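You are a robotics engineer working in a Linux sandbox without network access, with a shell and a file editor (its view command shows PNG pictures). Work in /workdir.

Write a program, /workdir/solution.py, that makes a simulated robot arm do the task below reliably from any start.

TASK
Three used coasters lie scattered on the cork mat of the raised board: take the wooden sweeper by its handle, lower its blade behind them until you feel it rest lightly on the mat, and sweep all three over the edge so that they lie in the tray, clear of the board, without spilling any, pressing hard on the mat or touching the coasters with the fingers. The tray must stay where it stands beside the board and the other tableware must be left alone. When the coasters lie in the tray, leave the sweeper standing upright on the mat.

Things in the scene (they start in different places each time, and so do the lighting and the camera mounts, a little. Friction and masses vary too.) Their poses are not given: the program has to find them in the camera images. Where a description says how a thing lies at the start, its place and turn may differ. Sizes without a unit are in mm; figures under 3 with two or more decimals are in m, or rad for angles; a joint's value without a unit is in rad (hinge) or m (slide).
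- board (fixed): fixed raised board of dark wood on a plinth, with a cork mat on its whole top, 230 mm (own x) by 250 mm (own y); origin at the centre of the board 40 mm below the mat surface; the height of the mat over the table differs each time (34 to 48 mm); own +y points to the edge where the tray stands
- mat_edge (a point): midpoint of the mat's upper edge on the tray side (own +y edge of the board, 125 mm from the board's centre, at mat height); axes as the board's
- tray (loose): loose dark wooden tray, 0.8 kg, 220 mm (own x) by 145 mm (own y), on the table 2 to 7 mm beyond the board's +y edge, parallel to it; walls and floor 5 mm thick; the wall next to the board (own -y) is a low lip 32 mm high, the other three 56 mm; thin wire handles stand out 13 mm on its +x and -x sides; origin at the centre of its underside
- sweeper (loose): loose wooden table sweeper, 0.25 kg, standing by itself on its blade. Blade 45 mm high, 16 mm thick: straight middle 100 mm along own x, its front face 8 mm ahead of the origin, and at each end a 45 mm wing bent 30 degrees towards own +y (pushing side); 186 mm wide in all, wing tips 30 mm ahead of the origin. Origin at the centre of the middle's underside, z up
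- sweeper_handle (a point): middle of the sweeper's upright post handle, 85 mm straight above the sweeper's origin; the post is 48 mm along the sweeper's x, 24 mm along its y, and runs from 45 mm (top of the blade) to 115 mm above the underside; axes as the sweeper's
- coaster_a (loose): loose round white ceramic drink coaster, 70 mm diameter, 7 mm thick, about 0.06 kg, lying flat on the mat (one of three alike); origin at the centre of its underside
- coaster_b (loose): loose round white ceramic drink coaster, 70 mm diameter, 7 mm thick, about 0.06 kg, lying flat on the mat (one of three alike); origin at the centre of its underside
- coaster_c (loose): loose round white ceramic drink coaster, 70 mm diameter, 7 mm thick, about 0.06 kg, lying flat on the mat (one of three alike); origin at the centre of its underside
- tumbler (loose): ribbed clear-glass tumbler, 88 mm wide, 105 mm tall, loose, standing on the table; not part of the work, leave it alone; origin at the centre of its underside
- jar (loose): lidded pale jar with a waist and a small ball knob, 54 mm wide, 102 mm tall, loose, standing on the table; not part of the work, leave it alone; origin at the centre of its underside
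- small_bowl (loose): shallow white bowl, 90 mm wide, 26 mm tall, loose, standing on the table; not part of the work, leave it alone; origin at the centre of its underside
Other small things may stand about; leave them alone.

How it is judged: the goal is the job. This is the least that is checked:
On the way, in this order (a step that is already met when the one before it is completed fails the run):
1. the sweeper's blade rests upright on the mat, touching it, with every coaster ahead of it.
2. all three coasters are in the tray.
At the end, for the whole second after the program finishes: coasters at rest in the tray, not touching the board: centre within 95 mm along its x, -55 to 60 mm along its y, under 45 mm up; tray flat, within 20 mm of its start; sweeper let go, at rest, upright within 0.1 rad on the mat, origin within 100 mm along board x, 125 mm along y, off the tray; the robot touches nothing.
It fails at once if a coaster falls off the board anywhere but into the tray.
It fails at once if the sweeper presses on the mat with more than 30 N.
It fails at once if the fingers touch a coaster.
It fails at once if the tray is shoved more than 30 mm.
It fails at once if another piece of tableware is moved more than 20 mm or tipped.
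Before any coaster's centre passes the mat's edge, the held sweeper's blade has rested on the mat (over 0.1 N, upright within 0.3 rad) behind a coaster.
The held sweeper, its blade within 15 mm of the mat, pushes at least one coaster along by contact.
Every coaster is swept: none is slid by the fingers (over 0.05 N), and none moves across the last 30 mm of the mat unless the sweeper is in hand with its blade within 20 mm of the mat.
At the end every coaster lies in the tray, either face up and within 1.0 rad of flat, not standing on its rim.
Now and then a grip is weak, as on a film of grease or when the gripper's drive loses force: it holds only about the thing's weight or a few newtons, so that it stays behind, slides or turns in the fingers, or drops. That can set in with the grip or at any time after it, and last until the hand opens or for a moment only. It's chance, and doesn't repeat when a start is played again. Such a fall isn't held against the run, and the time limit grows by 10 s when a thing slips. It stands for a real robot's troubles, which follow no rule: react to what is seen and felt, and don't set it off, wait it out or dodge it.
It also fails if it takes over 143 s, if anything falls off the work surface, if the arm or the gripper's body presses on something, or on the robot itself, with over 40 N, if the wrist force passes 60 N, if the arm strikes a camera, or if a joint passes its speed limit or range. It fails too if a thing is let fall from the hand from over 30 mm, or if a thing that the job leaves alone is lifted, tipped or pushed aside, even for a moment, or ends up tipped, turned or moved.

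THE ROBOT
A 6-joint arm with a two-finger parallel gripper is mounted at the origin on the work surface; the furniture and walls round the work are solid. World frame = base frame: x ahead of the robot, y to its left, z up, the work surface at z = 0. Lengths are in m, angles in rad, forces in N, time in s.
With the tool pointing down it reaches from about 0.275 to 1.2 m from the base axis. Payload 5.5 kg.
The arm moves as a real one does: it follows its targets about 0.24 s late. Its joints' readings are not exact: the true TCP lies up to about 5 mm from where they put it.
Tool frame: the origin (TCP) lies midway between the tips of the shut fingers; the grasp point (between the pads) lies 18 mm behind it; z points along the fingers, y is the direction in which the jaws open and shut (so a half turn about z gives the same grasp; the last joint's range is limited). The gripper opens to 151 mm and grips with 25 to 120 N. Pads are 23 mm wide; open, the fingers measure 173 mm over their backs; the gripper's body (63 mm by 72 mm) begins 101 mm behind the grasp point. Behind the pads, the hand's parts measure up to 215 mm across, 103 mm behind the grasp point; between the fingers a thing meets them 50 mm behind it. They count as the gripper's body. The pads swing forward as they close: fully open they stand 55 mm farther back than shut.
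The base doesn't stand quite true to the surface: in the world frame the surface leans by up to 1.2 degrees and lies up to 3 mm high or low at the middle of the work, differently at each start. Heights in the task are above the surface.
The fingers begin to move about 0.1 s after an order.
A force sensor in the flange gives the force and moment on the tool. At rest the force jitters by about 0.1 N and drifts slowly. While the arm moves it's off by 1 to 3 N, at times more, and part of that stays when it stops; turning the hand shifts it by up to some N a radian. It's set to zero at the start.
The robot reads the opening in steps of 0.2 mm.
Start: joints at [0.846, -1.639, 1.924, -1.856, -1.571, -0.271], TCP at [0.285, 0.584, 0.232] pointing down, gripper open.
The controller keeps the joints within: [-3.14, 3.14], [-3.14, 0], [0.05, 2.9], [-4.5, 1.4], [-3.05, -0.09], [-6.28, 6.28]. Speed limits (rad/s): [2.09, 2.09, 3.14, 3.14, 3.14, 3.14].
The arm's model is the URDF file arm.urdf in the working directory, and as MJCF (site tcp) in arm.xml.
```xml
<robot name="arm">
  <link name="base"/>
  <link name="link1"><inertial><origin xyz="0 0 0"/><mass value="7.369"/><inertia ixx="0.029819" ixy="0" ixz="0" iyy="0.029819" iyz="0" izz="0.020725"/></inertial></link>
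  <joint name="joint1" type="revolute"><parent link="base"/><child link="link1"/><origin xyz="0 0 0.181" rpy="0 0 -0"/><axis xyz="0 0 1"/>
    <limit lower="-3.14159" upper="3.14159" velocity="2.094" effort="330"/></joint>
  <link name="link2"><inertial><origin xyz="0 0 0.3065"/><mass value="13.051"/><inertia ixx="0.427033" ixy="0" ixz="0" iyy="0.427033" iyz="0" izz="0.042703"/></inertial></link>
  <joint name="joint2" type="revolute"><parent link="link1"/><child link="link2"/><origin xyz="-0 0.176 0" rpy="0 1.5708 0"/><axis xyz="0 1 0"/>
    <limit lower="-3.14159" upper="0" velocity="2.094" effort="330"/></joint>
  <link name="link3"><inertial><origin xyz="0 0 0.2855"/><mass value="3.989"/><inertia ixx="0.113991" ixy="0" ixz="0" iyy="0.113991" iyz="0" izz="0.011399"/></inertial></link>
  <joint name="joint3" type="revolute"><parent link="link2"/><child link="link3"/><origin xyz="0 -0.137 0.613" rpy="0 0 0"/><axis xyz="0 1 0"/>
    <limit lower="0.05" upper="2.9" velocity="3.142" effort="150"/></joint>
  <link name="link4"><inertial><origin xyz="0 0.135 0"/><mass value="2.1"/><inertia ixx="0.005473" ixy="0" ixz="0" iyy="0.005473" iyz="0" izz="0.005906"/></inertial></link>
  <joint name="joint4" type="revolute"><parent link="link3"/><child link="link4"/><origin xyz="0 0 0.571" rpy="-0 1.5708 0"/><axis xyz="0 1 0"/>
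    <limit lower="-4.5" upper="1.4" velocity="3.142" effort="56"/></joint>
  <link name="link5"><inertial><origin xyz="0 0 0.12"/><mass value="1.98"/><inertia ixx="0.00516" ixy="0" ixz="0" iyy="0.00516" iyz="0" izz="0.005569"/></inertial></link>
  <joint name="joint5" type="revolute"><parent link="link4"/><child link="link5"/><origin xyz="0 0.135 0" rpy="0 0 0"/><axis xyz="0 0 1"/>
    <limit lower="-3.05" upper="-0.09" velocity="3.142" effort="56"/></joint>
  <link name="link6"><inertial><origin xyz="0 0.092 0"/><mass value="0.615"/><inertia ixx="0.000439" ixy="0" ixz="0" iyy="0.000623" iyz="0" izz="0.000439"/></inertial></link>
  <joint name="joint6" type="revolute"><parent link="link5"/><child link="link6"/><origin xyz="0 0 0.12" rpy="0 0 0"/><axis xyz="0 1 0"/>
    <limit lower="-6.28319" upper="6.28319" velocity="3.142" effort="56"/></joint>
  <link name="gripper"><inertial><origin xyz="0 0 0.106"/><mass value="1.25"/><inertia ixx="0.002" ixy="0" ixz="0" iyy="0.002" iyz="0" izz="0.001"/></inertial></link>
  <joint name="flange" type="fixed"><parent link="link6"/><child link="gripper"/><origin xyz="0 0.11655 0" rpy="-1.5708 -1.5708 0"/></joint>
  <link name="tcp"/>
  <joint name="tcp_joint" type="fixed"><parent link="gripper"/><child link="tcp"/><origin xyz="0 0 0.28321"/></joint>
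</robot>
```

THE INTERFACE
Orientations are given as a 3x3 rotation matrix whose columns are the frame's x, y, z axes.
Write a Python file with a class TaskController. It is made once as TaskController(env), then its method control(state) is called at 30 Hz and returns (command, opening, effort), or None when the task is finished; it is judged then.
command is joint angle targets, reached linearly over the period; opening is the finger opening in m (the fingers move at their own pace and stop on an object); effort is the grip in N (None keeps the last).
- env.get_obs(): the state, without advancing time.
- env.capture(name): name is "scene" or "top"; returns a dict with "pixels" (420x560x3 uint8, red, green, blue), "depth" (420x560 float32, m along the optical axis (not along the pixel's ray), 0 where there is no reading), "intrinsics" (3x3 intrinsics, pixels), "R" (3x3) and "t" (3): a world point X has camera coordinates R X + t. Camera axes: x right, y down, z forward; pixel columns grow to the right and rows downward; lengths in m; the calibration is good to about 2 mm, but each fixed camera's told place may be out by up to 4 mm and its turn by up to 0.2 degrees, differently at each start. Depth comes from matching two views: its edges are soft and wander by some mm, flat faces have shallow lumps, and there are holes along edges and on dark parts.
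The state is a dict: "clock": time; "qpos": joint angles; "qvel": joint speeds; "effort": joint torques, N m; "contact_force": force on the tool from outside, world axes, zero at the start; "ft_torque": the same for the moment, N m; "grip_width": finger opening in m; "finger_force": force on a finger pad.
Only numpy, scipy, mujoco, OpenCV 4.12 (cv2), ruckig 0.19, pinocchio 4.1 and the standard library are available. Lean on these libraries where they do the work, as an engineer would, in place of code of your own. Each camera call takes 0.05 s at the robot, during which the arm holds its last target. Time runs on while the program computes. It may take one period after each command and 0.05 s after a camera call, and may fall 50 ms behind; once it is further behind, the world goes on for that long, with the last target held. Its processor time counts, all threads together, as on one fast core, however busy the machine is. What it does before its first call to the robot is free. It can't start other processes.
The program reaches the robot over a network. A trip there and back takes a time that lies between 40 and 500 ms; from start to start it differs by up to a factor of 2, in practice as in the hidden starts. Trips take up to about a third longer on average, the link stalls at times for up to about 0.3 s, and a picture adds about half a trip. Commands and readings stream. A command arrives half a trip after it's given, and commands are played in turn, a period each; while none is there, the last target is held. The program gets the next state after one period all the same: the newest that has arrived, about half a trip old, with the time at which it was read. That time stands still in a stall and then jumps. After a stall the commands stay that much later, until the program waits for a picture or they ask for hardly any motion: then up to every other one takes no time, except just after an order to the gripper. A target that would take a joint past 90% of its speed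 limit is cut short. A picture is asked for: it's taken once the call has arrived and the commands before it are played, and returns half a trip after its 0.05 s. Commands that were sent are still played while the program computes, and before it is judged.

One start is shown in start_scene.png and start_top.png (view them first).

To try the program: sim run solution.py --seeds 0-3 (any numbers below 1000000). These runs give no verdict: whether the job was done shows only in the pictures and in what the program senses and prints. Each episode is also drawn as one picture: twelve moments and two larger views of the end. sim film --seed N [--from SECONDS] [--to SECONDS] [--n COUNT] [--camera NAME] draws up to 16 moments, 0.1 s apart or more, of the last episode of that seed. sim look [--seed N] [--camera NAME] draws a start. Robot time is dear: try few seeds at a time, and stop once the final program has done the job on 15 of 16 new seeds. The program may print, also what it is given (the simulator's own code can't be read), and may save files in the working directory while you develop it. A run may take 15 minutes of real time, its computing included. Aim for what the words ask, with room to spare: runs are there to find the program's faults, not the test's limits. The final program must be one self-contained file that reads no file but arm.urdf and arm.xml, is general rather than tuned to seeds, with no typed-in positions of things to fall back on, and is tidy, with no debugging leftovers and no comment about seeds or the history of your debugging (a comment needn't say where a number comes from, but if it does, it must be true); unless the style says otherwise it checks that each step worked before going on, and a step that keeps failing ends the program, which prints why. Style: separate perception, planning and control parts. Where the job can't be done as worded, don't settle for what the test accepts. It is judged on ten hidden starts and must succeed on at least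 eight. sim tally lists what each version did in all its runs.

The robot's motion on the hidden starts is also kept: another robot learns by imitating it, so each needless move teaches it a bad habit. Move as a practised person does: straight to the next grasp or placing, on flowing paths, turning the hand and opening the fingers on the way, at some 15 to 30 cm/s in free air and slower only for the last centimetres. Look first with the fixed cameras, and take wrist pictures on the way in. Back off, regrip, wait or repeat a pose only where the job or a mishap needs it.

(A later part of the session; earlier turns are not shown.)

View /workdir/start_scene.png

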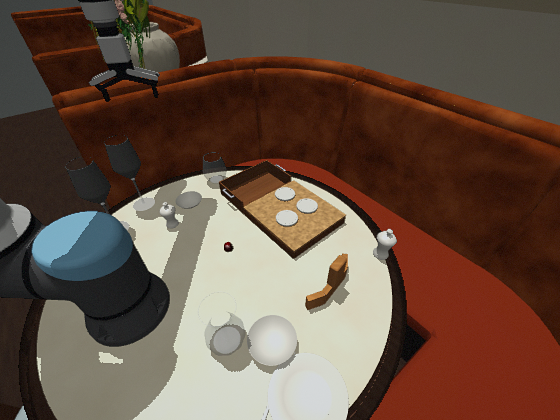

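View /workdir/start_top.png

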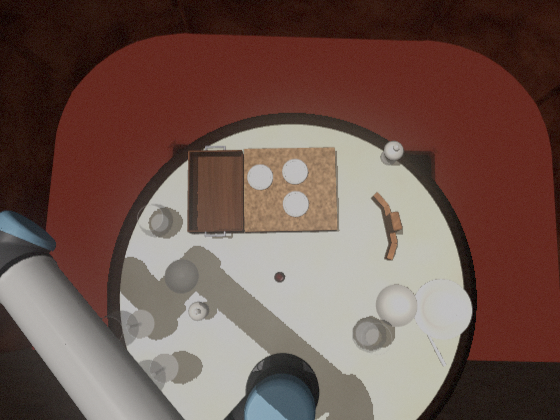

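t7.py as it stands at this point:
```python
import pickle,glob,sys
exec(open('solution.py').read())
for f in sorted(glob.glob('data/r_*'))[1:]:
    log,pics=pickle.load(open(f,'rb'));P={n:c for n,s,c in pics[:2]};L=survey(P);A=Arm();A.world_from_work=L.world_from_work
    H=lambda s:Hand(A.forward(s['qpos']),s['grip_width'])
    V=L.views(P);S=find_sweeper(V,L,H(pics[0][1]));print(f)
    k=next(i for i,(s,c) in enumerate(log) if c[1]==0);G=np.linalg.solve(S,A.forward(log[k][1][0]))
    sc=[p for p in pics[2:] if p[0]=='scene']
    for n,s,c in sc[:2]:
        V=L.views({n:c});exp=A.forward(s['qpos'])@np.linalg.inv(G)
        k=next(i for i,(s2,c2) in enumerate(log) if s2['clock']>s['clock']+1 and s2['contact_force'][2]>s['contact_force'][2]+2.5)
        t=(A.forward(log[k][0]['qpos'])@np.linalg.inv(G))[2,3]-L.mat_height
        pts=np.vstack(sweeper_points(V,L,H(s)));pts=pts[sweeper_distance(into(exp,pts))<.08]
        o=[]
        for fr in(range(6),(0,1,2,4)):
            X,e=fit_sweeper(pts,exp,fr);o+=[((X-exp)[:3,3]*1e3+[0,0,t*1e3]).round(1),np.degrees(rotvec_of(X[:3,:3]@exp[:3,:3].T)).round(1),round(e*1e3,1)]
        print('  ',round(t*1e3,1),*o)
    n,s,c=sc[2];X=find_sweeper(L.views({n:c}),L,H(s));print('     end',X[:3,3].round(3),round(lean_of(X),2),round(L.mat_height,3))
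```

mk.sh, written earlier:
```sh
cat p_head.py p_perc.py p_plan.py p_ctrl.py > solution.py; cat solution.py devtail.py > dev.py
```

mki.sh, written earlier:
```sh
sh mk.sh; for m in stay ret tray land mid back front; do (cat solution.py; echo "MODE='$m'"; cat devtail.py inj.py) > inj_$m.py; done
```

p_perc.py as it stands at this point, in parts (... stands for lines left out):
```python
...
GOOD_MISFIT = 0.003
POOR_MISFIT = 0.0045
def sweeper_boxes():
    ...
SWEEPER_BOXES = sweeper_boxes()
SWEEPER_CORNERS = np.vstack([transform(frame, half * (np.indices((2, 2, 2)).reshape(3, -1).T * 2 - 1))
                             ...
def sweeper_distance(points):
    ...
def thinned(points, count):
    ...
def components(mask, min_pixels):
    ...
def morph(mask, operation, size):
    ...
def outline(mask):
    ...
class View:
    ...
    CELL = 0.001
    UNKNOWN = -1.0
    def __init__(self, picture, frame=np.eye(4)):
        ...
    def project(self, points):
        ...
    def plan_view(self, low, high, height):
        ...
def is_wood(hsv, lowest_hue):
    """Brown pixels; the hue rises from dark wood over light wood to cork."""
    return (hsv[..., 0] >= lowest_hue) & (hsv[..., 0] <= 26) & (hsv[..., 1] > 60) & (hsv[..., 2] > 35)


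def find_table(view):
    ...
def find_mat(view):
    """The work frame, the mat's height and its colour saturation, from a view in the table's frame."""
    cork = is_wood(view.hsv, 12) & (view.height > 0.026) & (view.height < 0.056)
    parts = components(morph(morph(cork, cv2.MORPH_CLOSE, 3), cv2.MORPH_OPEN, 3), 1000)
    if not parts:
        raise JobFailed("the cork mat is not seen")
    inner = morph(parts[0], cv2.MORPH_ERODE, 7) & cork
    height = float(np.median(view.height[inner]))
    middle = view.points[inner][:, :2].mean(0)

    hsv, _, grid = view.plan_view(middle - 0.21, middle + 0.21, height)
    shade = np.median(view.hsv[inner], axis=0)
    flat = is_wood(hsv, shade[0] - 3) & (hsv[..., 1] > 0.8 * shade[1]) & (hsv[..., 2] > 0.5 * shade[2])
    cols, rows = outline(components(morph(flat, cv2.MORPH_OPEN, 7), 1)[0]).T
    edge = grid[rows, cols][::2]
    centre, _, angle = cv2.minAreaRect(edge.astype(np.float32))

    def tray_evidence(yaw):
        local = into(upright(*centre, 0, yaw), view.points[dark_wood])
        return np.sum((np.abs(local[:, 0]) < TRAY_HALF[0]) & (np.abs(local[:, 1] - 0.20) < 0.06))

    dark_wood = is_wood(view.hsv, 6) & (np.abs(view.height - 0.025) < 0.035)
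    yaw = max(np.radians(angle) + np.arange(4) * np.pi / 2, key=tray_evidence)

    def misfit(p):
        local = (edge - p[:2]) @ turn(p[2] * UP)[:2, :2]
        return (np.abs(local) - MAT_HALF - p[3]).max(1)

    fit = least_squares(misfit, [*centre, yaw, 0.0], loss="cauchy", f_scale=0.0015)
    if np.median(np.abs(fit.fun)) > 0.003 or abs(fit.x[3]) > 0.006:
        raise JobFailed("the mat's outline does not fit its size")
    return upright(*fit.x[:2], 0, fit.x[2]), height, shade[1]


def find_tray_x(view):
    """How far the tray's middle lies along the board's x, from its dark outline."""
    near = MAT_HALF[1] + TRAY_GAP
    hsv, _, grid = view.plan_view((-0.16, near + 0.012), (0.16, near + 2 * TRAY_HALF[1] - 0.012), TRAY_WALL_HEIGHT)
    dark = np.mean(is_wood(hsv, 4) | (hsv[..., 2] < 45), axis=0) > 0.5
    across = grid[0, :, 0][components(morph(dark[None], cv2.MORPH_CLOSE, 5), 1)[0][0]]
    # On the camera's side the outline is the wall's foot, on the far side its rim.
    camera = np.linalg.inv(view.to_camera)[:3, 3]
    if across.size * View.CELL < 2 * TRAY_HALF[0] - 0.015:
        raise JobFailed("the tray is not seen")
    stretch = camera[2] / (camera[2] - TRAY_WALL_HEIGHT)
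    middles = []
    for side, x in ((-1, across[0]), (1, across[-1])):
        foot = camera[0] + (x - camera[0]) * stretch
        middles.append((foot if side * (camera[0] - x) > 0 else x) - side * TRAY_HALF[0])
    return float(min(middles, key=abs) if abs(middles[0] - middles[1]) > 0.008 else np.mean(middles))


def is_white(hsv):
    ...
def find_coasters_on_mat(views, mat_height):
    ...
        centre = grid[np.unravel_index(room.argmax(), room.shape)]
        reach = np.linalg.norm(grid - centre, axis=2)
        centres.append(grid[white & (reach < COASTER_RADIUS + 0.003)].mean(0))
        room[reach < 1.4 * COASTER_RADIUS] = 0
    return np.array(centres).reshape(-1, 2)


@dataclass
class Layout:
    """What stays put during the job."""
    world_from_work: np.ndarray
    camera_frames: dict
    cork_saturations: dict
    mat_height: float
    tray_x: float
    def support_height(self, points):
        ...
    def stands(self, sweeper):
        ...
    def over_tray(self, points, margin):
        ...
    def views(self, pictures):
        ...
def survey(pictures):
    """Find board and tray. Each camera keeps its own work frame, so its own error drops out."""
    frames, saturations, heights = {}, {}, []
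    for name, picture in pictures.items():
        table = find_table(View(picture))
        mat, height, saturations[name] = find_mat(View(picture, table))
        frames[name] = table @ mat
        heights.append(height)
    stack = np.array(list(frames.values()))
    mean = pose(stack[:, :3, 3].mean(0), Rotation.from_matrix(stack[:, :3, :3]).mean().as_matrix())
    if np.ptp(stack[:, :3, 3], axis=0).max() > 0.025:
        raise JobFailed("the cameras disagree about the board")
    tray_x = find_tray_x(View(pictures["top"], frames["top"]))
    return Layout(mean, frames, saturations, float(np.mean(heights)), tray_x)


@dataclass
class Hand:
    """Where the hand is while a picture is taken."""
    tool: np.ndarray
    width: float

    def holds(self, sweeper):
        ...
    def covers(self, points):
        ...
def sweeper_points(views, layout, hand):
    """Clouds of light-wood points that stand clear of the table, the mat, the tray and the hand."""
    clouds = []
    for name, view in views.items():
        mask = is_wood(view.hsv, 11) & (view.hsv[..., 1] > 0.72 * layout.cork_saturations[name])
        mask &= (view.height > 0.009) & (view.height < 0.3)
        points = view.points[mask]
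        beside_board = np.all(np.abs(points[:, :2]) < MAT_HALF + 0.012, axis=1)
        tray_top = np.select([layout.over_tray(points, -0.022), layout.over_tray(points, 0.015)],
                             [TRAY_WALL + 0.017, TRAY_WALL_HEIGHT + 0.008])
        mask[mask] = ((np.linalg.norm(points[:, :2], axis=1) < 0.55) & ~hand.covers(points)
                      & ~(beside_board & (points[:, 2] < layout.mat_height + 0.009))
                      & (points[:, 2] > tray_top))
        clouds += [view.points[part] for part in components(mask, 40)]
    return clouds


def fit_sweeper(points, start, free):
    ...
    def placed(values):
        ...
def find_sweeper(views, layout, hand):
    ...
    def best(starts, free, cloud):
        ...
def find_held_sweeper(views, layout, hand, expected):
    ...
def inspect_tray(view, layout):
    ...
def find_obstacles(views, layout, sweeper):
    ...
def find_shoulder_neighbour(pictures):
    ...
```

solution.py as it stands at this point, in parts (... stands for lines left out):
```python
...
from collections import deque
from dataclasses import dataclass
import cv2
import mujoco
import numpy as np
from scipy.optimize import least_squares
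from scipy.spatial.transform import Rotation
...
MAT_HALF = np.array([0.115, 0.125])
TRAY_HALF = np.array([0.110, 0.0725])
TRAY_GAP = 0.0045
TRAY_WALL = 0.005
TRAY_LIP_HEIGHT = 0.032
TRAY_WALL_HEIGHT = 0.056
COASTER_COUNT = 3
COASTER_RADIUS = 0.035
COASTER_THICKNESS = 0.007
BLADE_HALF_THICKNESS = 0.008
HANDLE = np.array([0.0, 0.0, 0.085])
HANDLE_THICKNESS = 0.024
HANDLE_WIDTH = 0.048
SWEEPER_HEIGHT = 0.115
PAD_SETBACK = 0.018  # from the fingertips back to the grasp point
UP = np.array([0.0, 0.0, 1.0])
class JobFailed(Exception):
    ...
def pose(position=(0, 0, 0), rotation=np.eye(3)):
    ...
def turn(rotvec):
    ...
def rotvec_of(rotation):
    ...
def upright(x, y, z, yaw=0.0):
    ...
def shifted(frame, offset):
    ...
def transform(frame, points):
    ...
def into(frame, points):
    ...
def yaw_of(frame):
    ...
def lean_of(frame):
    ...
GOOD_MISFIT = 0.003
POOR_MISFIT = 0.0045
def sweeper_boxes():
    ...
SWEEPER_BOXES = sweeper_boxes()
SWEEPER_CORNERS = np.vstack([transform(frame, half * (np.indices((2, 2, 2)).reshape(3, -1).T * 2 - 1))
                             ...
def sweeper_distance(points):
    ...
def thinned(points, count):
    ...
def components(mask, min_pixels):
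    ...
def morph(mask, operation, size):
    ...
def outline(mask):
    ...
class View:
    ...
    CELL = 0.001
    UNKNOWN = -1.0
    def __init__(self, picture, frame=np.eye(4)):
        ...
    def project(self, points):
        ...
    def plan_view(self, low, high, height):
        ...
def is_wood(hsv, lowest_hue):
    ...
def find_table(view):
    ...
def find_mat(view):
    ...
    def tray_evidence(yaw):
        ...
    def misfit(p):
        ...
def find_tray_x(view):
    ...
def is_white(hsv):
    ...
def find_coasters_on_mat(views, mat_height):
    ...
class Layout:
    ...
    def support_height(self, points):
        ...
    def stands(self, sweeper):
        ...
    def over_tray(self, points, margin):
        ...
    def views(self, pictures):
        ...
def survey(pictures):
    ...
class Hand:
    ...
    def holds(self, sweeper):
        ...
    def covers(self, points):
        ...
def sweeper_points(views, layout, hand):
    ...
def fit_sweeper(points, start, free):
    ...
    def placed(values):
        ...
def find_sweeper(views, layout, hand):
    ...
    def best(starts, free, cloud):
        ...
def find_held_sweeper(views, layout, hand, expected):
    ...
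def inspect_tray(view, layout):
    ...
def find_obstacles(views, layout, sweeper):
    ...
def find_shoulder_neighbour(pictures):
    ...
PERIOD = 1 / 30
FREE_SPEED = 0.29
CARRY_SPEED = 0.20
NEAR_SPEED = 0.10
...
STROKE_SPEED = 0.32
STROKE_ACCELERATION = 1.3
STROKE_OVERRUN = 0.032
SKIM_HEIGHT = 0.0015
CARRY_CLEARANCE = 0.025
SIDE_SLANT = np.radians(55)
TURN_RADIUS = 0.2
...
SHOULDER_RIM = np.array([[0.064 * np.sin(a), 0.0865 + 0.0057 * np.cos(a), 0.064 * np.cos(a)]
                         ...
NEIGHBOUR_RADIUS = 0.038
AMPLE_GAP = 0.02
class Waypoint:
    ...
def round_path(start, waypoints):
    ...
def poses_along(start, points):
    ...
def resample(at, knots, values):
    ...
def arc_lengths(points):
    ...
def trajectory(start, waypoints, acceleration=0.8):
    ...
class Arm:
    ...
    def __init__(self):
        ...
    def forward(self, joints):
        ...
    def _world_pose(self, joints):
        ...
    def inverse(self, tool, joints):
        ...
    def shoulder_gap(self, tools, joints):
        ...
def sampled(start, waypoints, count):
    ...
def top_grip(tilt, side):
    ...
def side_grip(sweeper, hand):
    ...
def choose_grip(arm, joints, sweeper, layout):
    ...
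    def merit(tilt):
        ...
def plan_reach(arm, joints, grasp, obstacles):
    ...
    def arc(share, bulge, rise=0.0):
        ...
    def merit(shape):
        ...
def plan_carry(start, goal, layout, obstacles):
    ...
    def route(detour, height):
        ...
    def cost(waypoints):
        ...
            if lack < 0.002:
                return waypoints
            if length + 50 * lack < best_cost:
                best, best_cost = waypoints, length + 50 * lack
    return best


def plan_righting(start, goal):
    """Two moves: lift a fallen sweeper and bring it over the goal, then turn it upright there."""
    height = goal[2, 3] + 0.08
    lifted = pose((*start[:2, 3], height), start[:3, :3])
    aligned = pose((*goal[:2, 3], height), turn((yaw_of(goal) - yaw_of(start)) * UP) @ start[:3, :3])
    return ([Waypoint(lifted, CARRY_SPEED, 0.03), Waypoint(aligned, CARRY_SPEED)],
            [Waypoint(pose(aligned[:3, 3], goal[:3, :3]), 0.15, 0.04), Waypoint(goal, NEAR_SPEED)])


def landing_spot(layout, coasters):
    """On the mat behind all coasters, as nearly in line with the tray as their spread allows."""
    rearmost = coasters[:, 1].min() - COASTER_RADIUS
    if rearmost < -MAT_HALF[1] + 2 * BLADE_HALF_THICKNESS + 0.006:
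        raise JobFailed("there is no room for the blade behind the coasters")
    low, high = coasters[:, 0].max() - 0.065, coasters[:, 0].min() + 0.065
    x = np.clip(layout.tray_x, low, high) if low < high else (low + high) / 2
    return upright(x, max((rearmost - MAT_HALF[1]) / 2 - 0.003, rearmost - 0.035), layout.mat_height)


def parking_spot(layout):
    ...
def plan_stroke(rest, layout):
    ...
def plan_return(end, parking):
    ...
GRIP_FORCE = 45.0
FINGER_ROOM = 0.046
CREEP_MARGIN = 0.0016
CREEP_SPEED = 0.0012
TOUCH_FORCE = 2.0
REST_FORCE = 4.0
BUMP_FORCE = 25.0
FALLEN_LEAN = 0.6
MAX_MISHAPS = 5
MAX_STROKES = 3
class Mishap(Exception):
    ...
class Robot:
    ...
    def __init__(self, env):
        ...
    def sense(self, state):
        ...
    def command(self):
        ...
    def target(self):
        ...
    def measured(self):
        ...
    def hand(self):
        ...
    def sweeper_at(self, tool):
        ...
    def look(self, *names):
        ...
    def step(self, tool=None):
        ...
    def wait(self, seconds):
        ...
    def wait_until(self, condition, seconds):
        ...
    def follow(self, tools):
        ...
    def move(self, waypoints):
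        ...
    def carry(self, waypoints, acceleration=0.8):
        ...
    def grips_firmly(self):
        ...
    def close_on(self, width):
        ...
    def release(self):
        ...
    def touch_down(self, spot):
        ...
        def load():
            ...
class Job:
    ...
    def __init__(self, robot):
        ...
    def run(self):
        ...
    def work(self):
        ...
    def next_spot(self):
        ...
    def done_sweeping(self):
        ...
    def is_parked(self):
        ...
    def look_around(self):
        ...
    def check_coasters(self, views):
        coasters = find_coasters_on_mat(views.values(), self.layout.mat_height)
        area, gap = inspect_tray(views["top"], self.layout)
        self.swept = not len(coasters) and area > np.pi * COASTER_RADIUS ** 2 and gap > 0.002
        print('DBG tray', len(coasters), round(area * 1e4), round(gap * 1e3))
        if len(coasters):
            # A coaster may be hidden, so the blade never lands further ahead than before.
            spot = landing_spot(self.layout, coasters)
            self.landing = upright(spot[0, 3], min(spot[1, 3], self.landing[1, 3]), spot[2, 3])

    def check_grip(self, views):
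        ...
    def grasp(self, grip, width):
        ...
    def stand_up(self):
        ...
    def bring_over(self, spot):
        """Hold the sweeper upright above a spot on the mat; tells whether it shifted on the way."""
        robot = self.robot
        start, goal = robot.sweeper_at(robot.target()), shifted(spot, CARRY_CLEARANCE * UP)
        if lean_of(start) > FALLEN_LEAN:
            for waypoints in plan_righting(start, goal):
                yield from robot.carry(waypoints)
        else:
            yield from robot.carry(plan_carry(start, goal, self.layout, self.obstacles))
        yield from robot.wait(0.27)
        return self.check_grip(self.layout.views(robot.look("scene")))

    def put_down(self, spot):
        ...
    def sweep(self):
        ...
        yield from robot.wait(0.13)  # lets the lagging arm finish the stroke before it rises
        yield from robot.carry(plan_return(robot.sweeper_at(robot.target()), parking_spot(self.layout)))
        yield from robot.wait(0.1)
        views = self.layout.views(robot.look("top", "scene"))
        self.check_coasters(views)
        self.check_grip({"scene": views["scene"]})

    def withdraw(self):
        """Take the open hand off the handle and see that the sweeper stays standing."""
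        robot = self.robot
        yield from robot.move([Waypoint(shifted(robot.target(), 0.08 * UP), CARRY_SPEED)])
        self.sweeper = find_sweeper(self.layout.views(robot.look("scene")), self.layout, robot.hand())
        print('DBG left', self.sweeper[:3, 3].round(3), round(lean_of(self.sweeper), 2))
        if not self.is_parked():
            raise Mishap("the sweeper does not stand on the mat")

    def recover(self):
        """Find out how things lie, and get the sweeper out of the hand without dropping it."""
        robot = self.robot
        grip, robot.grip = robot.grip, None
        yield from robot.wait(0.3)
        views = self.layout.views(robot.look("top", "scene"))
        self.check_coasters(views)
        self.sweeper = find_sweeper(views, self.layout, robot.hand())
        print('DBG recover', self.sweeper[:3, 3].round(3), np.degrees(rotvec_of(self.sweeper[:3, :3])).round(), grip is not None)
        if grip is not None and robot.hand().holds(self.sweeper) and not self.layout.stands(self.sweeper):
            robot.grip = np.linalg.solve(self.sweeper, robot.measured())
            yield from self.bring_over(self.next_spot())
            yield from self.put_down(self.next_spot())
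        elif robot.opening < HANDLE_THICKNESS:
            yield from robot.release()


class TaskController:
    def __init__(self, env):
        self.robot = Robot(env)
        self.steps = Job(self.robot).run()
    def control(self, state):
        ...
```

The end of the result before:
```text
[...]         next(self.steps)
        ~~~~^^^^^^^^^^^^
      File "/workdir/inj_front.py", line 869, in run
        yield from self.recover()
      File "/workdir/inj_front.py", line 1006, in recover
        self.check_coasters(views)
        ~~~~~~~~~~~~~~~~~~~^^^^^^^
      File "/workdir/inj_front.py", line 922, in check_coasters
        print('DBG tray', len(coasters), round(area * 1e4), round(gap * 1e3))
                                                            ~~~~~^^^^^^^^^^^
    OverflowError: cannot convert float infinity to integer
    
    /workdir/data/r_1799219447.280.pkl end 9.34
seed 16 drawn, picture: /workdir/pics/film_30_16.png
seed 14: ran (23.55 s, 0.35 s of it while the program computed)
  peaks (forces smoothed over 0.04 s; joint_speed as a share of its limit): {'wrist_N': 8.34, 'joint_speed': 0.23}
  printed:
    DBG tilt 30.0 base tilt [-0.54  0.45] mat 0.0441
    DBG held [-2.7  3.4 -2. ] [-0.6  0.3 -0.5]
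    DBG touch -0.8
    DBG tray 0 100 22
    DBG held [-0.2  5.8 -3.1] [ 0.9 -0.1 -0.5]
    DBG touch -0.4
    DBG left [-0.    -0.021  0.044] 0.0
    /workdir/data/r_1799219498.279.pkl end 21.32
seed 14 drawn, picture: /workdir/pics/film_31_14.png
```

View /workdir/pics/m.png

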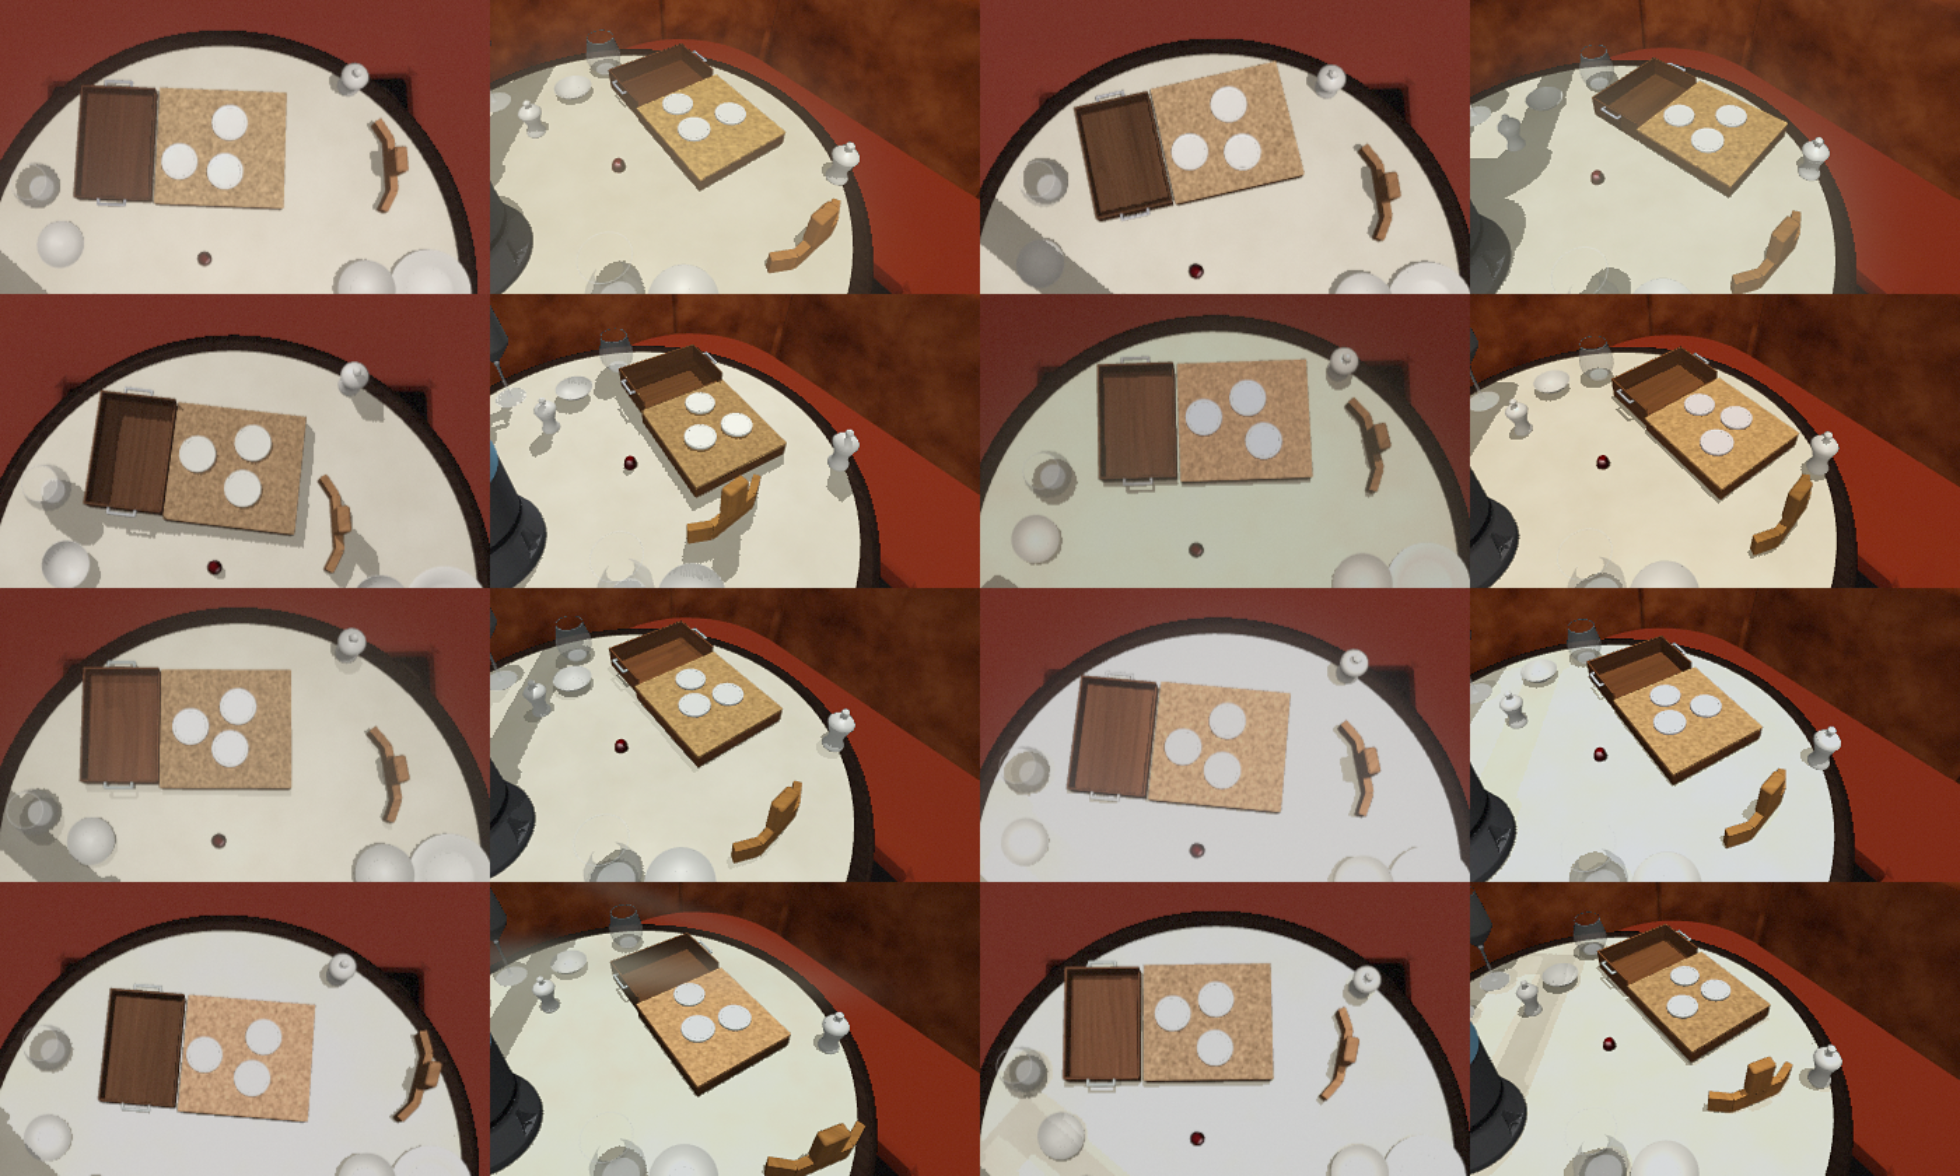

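```bash
cd /workdir; python3 - <<'E'
s=open('p_ctrl.py').read()
s=s.replace("round(gap * 1e3))","np.round(gap * 1e3))")
s=s.replace("plan_righting(start, goal)","plan_righting(robot.arm, robot.joints, robot.grip, goal)")
s=s.replace('''        elif robot.opening < HANDLE_THICKNESS:
            yield from robot.release()
''','''            return
        if robot.opening < HANDLE_THICKNESS:
            yield from robot.release()
        reach = sweeper_distance(into(self.sweeper, robot.target()[None, :3, 3]))[0]
        if reach < 0.04 and not self.layout.stands(self.sweeper):
            # It may have been leaning on the fingers.
            yield from self.rise_and_look()
''')
a=s.index("    def withdraw(");b=s.index("    def recover(")
s=s[:a]+'''    def rise_and_look(self):
        robot = self.robot
        yield from robot.move([Waypoint(shifted(robot.target(), 0.08 * UP), CARRY_SPEED)])
        self.sweeper = find_sweeper(self.layout.views(robot.look("scene")), self.layout, robot.hand())
        print('DBG left', self.sweeper[:3, 3].round(3), round(lean_of(self.sweeper), 2))

    def withdraw(self):
        """Take the open hand off the handle and see that the sweeper stays standing."""
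        yield from self.rise_and_look()
        if not self.is_parked():
            raise Mishap("the sweeper does not stand on the mat")

'''+s[b:]
open('p_ctrl.py','w').write(s)
s=open('p_plan.py').read()
a=s.index("def plan_righting");b=s.index("def landing_spot")
s=s[:a]+'''def plan_righting(arm, joints, grip, goal):
    """Two moves: lift a fallen sweeper and line it up, then turn it upright and bring it to the goal.
    The turn swings the wrist sideways, so it is made far enough out to spare the shoulder."""
    start = arm.forward(joints) @ np.linalg.inv(grip)
    height = goal[2, 3] + 0.09
    lying = turn((yaw_of(goal) - yaw_of(start)) * UP) @ start[:3, :3]
    over_goal = pose((*goal[:2, 3], height), goal[:3, :3])

    def moves(outward):
        stood = shifted(over_goal, [outward, 0, 0])
        return ([Waypoint(pose((*start[:2, 3], height), start[:3, :3]), CARRY_SPEED, 0.03),
                 Waypoint(pose(stood[:3, 3], lying), CARRY_SPEED)],
                [Waypoint(stood, 0.15, 0.02), Waypoint(over_goal, CARRY_SPEED, 0.03), Waypoint(goal, NEAR_SPEED)])

    def merit(outward):
        first, second = moves(outward)
        frames = np.vstack([sampled(start, first, 10)[0], sampled(first[-1].pose, second, 24)[0]])
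        return arm.shoulder_gap(frames @ grip, joints) - 0.002 * outward

    return moves(max((0.0, 0.05, 0.10, 0.15), key=merit))


'''+s[b:]
open('p_plan.py','w').write(s)
E
sh mki.sh; wc -l solution.py; cat > t9.py <<'E'
import pickle,glob,sys,collections
exec(open('solution.py').read())
rng=np.random.default_rng(0);S0=[]
for f in sorted(glob.glob('data/g_*')):
    D=pickle.load(open(f,'rb'));S0.append(({n:D[n] for n in('top','scene')},D['st']))
for f in sorted(glob.glob('data/r_*'))[5:13]:
    log,p=pickle.load(open(f,'rb'));S0.append(({n:c for n,s,c in p[:2]},p[0][1]))
def per(P,st):
    L=survey(P);A=Arm();A.world_from_work=L.world_from_work;V=L.views(P)
    return L,find_coasters_on_mat(V.values(),L.mat_height),find_sweeper(V,L,Hand(A.forward(st['qpos']),.15)),find_shoulder_neighbour(P)
for i,(P,st) in enumerate(S0):
    L,C,S,nb=per(P,st);out=[]
    for k in range(8):
        n=('top','scene')[k%2];Q=dict(P);c=dict(P[n]);Q[n]=c;im=c['pixels'].astype(float)
        u=View(c,L.camera_frames[n]).project(np.array([rng.uniform(-.12,.12),rng.uniform(-.3,.25),.04]))
        y,x=np.mgrid[:420,:560];a=rng.uniform(.3,.55)*np.exp(-((x-u[0])**2+(y-u[1])**2)/2/rng.uniform(18,45)**2)[...,None]
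        im=(im*(1-a)+a*170)*rng.uniform(.65,1.15)*rng.uniform(.95,1.05,3);c['pixels']=np.clip(im,0,255).astype('u1')
        try:
            L2,C2,S2,_=per(Q,st);e=[np.abs(L2.world_from_work-L.world_from_work)[:2,3].max(),abs(L2.tray_x-L.tray_x),np.abs((L2.world_from_work@S2-L.world_from_work@S)[:3,3]).max()]
            if max(e)>.003 or len(C2)!=3: out.append((n,(np.array(e)*1e3).round().tolist(),len(C2)))
        except Exception as x: out.append((n,str(x)))
    print(i,len(C),round(L.tray_x*1e3),nb.round(3),out)
E
python3 t9.py
```

```text
1052 solution.py
0 3 7 [0.042 0.27 ] [('top', [0.0, 1.0, 0.0], 4), ('scene', "the mat's outline does not fit its size")]
1 3 4 [0.05  0.274] [('top', "the mat's outline does not fit its size"), ('top', 'the tray is not seen')]
2 3 1 [0.042 0.273] [('top', [0.0, 0.0, 0.0], 5), ('top', 'the tray is not seen')]
3 3 -2 [0.044 0.268] [('scene', "the mat's outline does not fit its size"), ('top', [0.0, 0.0, 0.0], 4), ('top', 'the tray is not seen')]
4 3 0 [0.044 0.273] [('top', [0.0, 1.0, 0.0], 7), ('top', [0.0, 5.0, 0.0], 3)]
5 3 8 [0.046 0.267] [('top', [0.0, 0.0, 0.0], 4), ('scene', [1.0, 0.0, 0.0], 4), ('scene', "the mat's outline does not fit its size"), ('scene', "the mat's outline does not fit its size")]
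6 3 -3 [0.048 0.268] [('top', 'the tray is not seen'), ('top', [0.0, 7.0, 0.0], 3), ('scene', [0.0, 0.0, 0.0], 4), ('top', 'the tray is not seen'), ('top', [0.0, 5.0, 0.0], 6)]
7 3 5 [0.042 0.267] [('scene', "the mat's outline does not fit its size")]
8 3 3 [0.048 0.272] [('top', [0.0, 1.0, 0.0], 6)]
9 3 6 [0.04  0.271] [('top', [0.0, 1.0, 0.0], 4), ('scene', "the mat's outline does not fit its size")]
10 3 7 [0.045 0.271] [('scene', "the mat's outline does not fit its size"), ('scene', "the mat's outline does not fit its size"), ('scene', "the mat's outline does not fit its size")]
11 3 4 [0.044 0.272] [('scene', "the mat's outline does not fit its size"), ('scene', "the mat's outline does not fit its size"), ('top', 'the tray is not seen'), ('scene', "the mat's outline does not fit its size")]
12 3 0 [0.042 0.276] [('top', [0.0, 1.0, 0.0], 4), ('scene', [1.0, 0.0, 1.0], 4), ('top', 'the tray is not seen')]
13 3 6 [0.043 0.27 ] [('top', 'the tray is not seen'), ('top', 'the tray is not seen')]
14 3 3 [0.045 0.268] [('top', [0.0, 4.0, 1.0], 3), ('top', [0.0, 0.0, 0.0], 4)]
15 3 1 [0.048 0.275] [('top', 'the cork mat is not seen'), ('scene', "the mat's outline does not fit its size")]
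```

```bash
cd /workdir; cp p_perc.py p_perc_old.py; python3 - <<'E'
s=open('p_perc.py').read()
s=s.replace("(hsv[..., 1] > 60) & (hsv[..., 2] > 35)","(hsv[..., 1] > 30) & (hsv[..., 2] > 25)")
s=s.replace("hsv, _, grid = view.plan_view(middle - 0.21","hsv, heights, grid = view.plan_view(middle - 0.21")
s=s.replace('''    flat = is_wood(hsv, shade[0] - 3) & (hsv[..., 1] > 0.8 * shade[1]) & (hsv[..., 2] > 0.5 * shade[2])
    cols, rows = outline(components(morph(flat, cv2.MORPH_OPEN, 7), 1)[0]).T
''','''    # Colour gives the sharper outline; depth fills in where glare or shadow spoils the colour.
    by_colour = is_wood(hsv, shade[0] - 3) & (hsv[..., 1] > 0.8 * shade[1]) & (hsv[..., 2] > 0.5 * shade[2])
    by_depth = np.abs(cv2.medianBlur(heights, 5) - height - 0.003) < 0.008
    by_depth = morph(morph(by_depth, cv2.MORPH_CLOSE, 7), cv2.MORPH_OPEN, 31)
    by_colour &= morph(by_depth, cv2.MORPH_DILATE, 41)
    cols, rows = outline(components(morph(by_colour | by_depth, cv2.MORPH_OPEN, 7), 1)[0]).T
''')
a=s.index("    def tray_evidence");b=s.index("    def misfit")
s=s[:a]+'''    def tray_evidence(yaw):
        local = into(upright(*centre, 0, yaw), raised)
        return np.sum((np.abs(local[:, 0]) < TRAY_HALF[0] + 0.02) & (np.abs(local[:, 1] - 0.21) < 0.075))

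    raised = view.points[is_wood(view.hsv, 5) & (view.height > 0) & (view.height < 0.06) & (view.hsv[..., 0] < shade[0])]
    yaw = max(np.radians(angle) + np.arange(4) * np.pi / 2, key=tray_evidence)

'''+s[b:]
a=s.index("def find_tray_x");b=s.index("@dataclass\nclass Layout")
s=s[:a]+'''def find_tray_x(views):
    """How far the tray's middle lies along the board's x, from the tops of its side walls."""
    points = np.vstack([view.points[(view.height > 0.03) & (view.height < 0.065)] for view in views])
    along = np.abs(points[:, 1] - MAT_HALF[1] - TRAY_GAP - TRAY_HALF[1])
    across = points[along < TRAY_HALF[1] - 0.015, 0]
    walls = [across[np.abs(across - side * TRAY_HALF[0]) < 0.025] for side in (-1, 1)]
    if min(map(len, walls)) < 20:
        raise JobFailed("the tray is not seen")
    return float(np.mean([np.median(wall) for wall in walls]))


def is_white(hsv):
    return (hsv[..., 1] < 45) & (hsv[..., 2] > 55)


def find_coasters_on_mat(views, mat_height):
    """Centres (xy) of the discs that look white in every view that sees that part of the mat."""
    top = mat_height + COASTER_THICKNESS
    white = bare = False
    for view in views:
        hsv, heights, grid = view.plan_view(-MAT_HALF + 0.003, MAT_HALF - 0.003, top)
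        level = (heights > mat_height - 0.008) & (heights < top + 0.012)
        white = white | (is_white(hsv) & (level | (heights == View.UNKNOWN)))
        bare = bare | (~is_white(hsv) & level)
    white = morph(morph(white & ~bare, cv2.MORPH_CLOSE, 3), cv2.MORPH_OPEN, 5)
    room = cv2.distanceTransform(np.pad(white, 1).astype(np.uint8), cv2.DIST_L2, 5)[1:-1, 1:-1] * View.CELL
    centres = []
    while room.max() > 0.35 * COASTER_RADIUS:
        centre = grid[np.unravel_index(room.argmax(), room.shape)]
        reach = np.linalg.norm(grid - centre, axis=2)
        centres.append(grid[white & (reach < COASTER_RADIUS + 0.003)].mean(0))
        room[reach < 1.4 * COASTER_RADIUS] = 0
    return np.array(centres).reshape(-1, 2)


'''+s[b:]
s=s.replace('find_tray_x(View(pictures["top"], frames["top"]))','find_tray_x([View(picture, frames[name]) for name, picture in pictures.items()])')
s=s.replace("0.72 * layout.cork","0.55 * layout.cork")
open('p_perc.py','w').write(s)
E
sh mk.sh; python3 t9.py; cat > t10.py <<'E'
exec(open('t9.py').read().split('for i,(P,st)')[0])
old={};exec(open('p_head.py').read()+open('p_perc_old.py').read(),old)
for P,st in S0:
    L=survey(P);Lo=old['survey'](P);V=L.views(P);C=find_coasters_on_mat(V.values(),L.mat_height)
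    sat=[int(np.median(V[n].plan_view(c-.02,c+.02,L.mat_height+.007)[0][...,1])) for n in V for c in C]
    print([(np.linalg.solve(Lo.camera_frames[n],L.camera_frames[n])[:2,3]*1e3).round(1).tolist() for n in P],'tray old',round(Lo.tray_x*1e3,1),'new',round(L.tray_x*1e3,1),[round(find_tray_x([V[n]])*1e3,1) for n in V],sat,L.cork_saturations.values())
E
python3 t10.py | sed 's/np.float64//g'; python3 t7.py 2>&1 | head -52 | cut -c1-60
```

```text
0 3 6 [0.042 0.27 ] []
1 3 2 [0.05  0.274] []
2 3 -1 [0.042 0.273] []
3 3 -3 [0.044 0.268] []
4 3 -1 [0.044 0.273] []
5 3 6 [0.046 0.267] []
6 3 -5 [0.048 0.268] []
7 3 3 [0.042 0.267] []
8 3 1 [0.048 0.272] []
9 3 4 [0.04  0.271] []
10 3 6 [0.045 0.271] []
11 3 3 [0.044 0.272] []
12 3 0 [0.042 0.276] []
13 3 5 [0.043 0.27 ] []
14 3 0 [0.045 0.268] []
15 3 0 [0.048 0.275] [('top', 'the cork mat is not seen')]
[[-0.1, -0.1], [-0.0, 0.3]] tray old 6.9 new 6.1 [6.4, 5.3] [9, 9, 9, 10, 10, 10] dict_values([(99.0), (122.0)])
[[0.0, 0.0], [-0.1, -0.0]] tray old 3.8 new 2.1 [1.6, 2.7] [17, 18, 17, 16, 16, 16] dict_values([(107.0), (134.0)])
[[0.0, -0.0], [0.3, 0.9]] tray old 1.1 new -1.4 [-1.1, -1.5] [13, 13, 13, 8, 8, 9] dict_values([(101.0), (128.0)])
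[[0.0, 0.0], [0.1, -0.3]] tray old -1.7 new -2.6 [-3.8, -1.6] [11, 11, 11, 11, 11, 11] dict_values([(96.0), (108.0)])
[[-0.0, -0.0], [-0.0, 0.9]] tray old 0.5 new -0.5 [-1.0, -0.2] [1, 1, 1, 4, 4, 4] dict_values([(95.0), (117.0)])
[[-0.1, -0.1], [-0.2, -0.1]] tray old 8.0 new 5.5 [5.2, 5.9] [4, 4, 4, 11, 11, 11] dict_values([(91.0), (123.0)])
[[-0.0, 0.0], [0.1, -0.1]] tray old -3.2 new -5.1 [-4.6, -5.6] [5, 5, 5, 0, 1, 1] dict_values([(91.0), (115.0)])
[[-0.0, 0.1], [-0.1, 1.1]] tray old 5.0 new 2.9 [2.5, 3.0] [3, 3, 3, 12, 11, 12] dict_values([(99.0), (114.0)])
[[-0.0, 0.0], [0.0, 0.1]] tray old 2.6 new 0.8 [0.6, 1.1] [7, 9, 10, 12, 11, 11] dict_values([(91.0), (116.0)])
[[-0.1, 0.1], [-0.0, 4.4]] tray old 5.9 new 4.3 [4.2, 4.3] [13, 13, 13, 10, 11, 11] dict_values([(100.0), (124.0)])
[[0.3, 0.0], [0.1, -0.0]] tray old 7.0 new 5.8 [4.6, 6.5] [4, 4, 4, 6, 6, 6] dict_values([(90.0), (121.0)])
[[0.1, 0.0], [-0.1, -0.5]] tray old 3.8 new 2.7 [2.4, 2.8] [4, 4, 5, 3, 3, 2] dict_values([(94.0), (117.0)])
[[-0.1, 0.1], [0.3, -0.1]] tray old 0.2 new 0.4 [0.8, 0.0] [13, 13, 13, 9, 9, 9] dict_values([(100.0), (112.0)])
[[-0.1, -0.1], [0.0, 1.0]] tray old 5.6 new 4.8 [4.8, 4.9] [5, 5, 5, 19, 19, 19] dict_values([(101.0), (131.0)])
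[[-0.0, 0.1], [-0.1, -0.4]] tray old 2.6 new -0.2 [-0.6, 0.1] [5, 5, 5, 6, 6, 6] dict_values([(88.0), (122.0)])
[[-0.0, -0.1], [-0.1, -1.0]] tray old 0.5 new 0.4 [0.7, 0.2] [1, 1, 1, 2, 2, 2] dict_values([(96.0), (123.0)])
  return _methods._mean(a, axis=axis, dtype=dtype,
  ret = ret.dtype.type(ret / rcount)
data/r_1799218471.152.pkl
   1.8 [-2.3 -1.1 -2.3] [-0.2  0.7 -0.1] 2.1 [-2.1 -0.9 -2.3
   2.4 [-0.8  4.7 -2. ] [ 0.3 -0.5  0. ] 2.3 [-0.7  4.5 -1.9
     end [ 0.007 -0.019  0.039] 0.0 0.039
data/r_1799218474.470.pkl
   1.7 [-1.5 -1.6 -0.2] [-1.6  0.5 -0.4] 2.0 [-1.1 -0.4 -0.3
   1.3 [-0.8  6.7 -1.3] [ 0.1  0.2 -0.2] 2.6 [-0.6  6.7 -1.3
     end [ 0.001 -0.017  0.036] 0.0 0.036
data/r_1799218474.672.pkl
   1.3 [-0.2 -1.3 -1.9] [-0.1 -0.1 -0.3] 2.4 [ 0.2 -1.2 -1.9
   2.0 [ 0.5  4.6 -2. ] [-0.2  0.5 -0.5] 2.3 [ 0.9  4.9 -2. 
     end [ 0.    -0.019  0.042] 0.0 0.042
data/r_1799218475.107.pkl
   0.4 [-1.9 -2.4 -0.9] [-1.5 -0.5 -0. ] 2.0 [-2.1 -1.5 -1.1
   0.7 [ 0.4  6.3 -2.2] [ 1.1 -1.2  1.2] 2.0 [-0.9  5.3 -2.3
     end [ 0.005 -0.018  0.034] 0.0 0.034
data/r_1799218816.900.pkl
   1.4 [ 0.2  2.  -1. ] [ 0.5 -0.6 -0. ] 1.8 [ 0.3  1.7 -0.9
   2.0 [ 0.5  5.  -0.6] [ 0.8 -0.9 -0.6] 2.1 [ 1.   4.7 -0.6
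     end [ 0.003 -0.021  0.043] 0.0 0.043
data/r_1799218818.369.pkl
   1.2 [-3.5 -2.  -1.2] [-0.2 -0.9 -0.5] 2.0 [-3.  -1.8 -1.2
   1.8 [-1.9  1.  -1.4] [ 0.1 -0.1 -0.7] 2.2 [-0.6  1.  -1.3
     end [ 0.005 -0.023  0.035] 0.0 0.035
data/r_1799218822.376.pkl
   1.7 [ 0.2 -1.1 -1.6] [-0.1 -0.7  0.7] 2.0 [-0.4 -1.2 -1.6
   2.6 [ 1.3  3.2 -1. ] [ 1.  -0.9 -0.3] 2.3 [ 1.8  2.6 -0.9
     end [ 0.009 -0.017  0.042] 0.0 0.042
data/r_1799218827.361.pkl
   1.5 [ 1.6 -1.7 -1.6] [-0.7 -0.3  0.4] 1.8 [ 1.3 -1.4 -1.7
   3.8 [2.5 2.9 0.5] [ 0.9 -0.7  0.9] 2.2 [1.7 2.2 0.5] [-0.
     end [ 0.006 -0.018  0.043] 0.0 0.043
data/r_1799218866.516.pkl
   1.3 [-2.8  3.1 -0.8] [-0.3  0.3 -0.2] 1.9 [-2.7  3.4 -0.7
   2.0 [ 0.3  6.2 -0.9] [ 1.4 -0.7 -1.1] 2.4 [ 1.3  5.7 -0.4
     end [ 0.001 -0.02   0.044] 0.0 0.044
data/r_1799218873.138.pkl
   5.3 [-1.4  1.   0.3] [-0.1 -1.2  0.4] 1.7 [-1.7  1.   0.3
   5.9 [1.5 3.7 1. ] [-0.3 -2.7 -0.3] 2.4 [1.8 3.9 1. ] [-0.
     end [ 0.007 -0.017  0.04 ] 0.0 0.04
data/r_1799218874.433.pkl
   0.8 [ 0.3 -0.9 -1. ] [-0.7 -0.7  0.9] 1.7 [-0.9 -0.6 -1.1
   1.4 [ 1.6  4.3 -1.6] [ 0.9 -0.8  1. ] 2.4 [ 0.4  3.6 -1.5
     end [ 0.002 -0.016  0.044] 0.0 0.044
data/r_1799218875.227.pkl
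   1.0 [-0.2 -0.6 -0.2] [-0.1 -0.5  0.9] 1.8 [-0.9 -0.8 -0.3
   1.9 [ 1.2  3.1 -1. ] [ 1.3 -1.5  0.6] 2.7 [ 0.5  2.1 -1. 
     end [ 0.001 -0.017  0.046] 0.0 0.046
```

```bash
cd /workdir; cat > t11.py <<'E'
exec(open('t9.py').read().split('for i,(P,st)')[0])
for i,(P,st) in enumerate(S0):
    L=survey(P);V=L.views(P);C=[find_coasters_on_mat([v],L.mat_height).mean(0) for v in V.values()]
    cl=sweeper_points(V,L,Hand(pose((0,0,9)),.1))
    v=V['scene'];b=(v.height>.01)&(v.height<.3)&(np.linalg.norm(v.points[...,:2],axis=2)>.45)&(v.hsv[...,1]>100)&(v.points[...,0]>.2)
    print(i,((C[0]-C[1])*1e3).round(1),[(len(c),c.mean(0).round(2).tolist()) for c in cl],np.percentile(v.hsv[b][:,0],[50,95]),np.linalg.norm(v.points[b][:,:2],axis=1).min().round(2))
E
python3 t11.py 2>&1
```

```text
0 [0.3 1.1] [(524, [-0.1, -0.19, 0.06]), (789, [-0.11, -0.2, 0.06])] [10. 11.] 0.69
1 [ 0.4 -0.1] [(769, [-0.16, -0.26, 0.05]), (857, [-0.19, -0.26, 0.06])] [10. 11.] 0.61
2 [0.5 1. ] [(240, [-0.08, -0.29, 0.03]), (103, [0.06, -0.28, 0.03]), (403, [-0.08, -0.29, 0.03]), (63, [0.06, -0.28, 0.04])] [ 9. 11.] 0.71
3 [-0.1 -0. ] [(178, [0.07, -0.28, 0.03]), (151, [-0.07, -0.3, 0.03]), (275, [-0.07, -0.31, 0.03])] [ 9. 11.] 0.65
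4 [ 0.7 -0.1] [(409, [-0.09, -0.21, 0.06]), (747, [-0.09, -0.21, 0.06])] [10. 11.] 0.66
5 [ 0.5 -0.2] [(357, [-0.08, -0.27, 0.05]), (733, [-0.08, -0.27, 0.06])] [ 9. 11.] 0.7
6 [ 0.4 -0.6] [(294, [-0.09, -0.27, 0.07]), (695, [-0.09, -0.28, 0.06])] [ 9. 11.] 0.66
7 [ 0.5 -0.1] [(532, [-0.11, -0.33, 0.06]), (1090, [-0.11, -0.33, 0.06])] [ 9. 11.] 0.66
8 [ 0.1 -0.9] [(236, [-0.08, -0.33, 0.04]), (88, [0.06, -0.31, 0.04]), (391, [-0.08, -0.33, 0.03])] [ 9. 11.] 0.67
9 [0.8 2.1] [(502, [-0.1, -0.2, 0.06]), (848, [-0.11, -0.21, 0.06])] [ 9. 11.] 0.69
10 [-0.2 -0.2] [(578, [-0.1, -0.31, 0.06]), (862, [-0.11, -0.32, 0.06])] [10. 11.] 0.67
11 [ 0.3 -0.9] [(176, [-0.07, -0.32, 0.03]), (115, [0.06, -0.34, 0.03]), (381, [-0.07, -0.32, 0.03]), (87, [0.07, -0.34, 0.04])] [ 9. 11.] 0.71
12 [0.3 0.1] [(785, [-0.17, -0.25, 0.05]), (970, [-0.2, -0.26, 0.06])] [ 9. 11.] 0.62
13 [0.7 0.8] [(480, [-0.09, -0.24, 0.06]), (688, [-0.09, -0.24, 0.06])] [ 9. 11.] 0.64
14 [ 0.4 -1.5] [(146, [-0.07, -0.28, 0.04]), (84, [0.06, -0.24, 0.04]), (293, [-0.08, -0.28, 0.03])] [ 9. 11.] 0.68
15 [ 0.5 -1.3] [(417, [-0.09, -0.25, 0.07]), (844, [-0.09, -0.26, 0.06])] [ 9. 11.] 0.65
```

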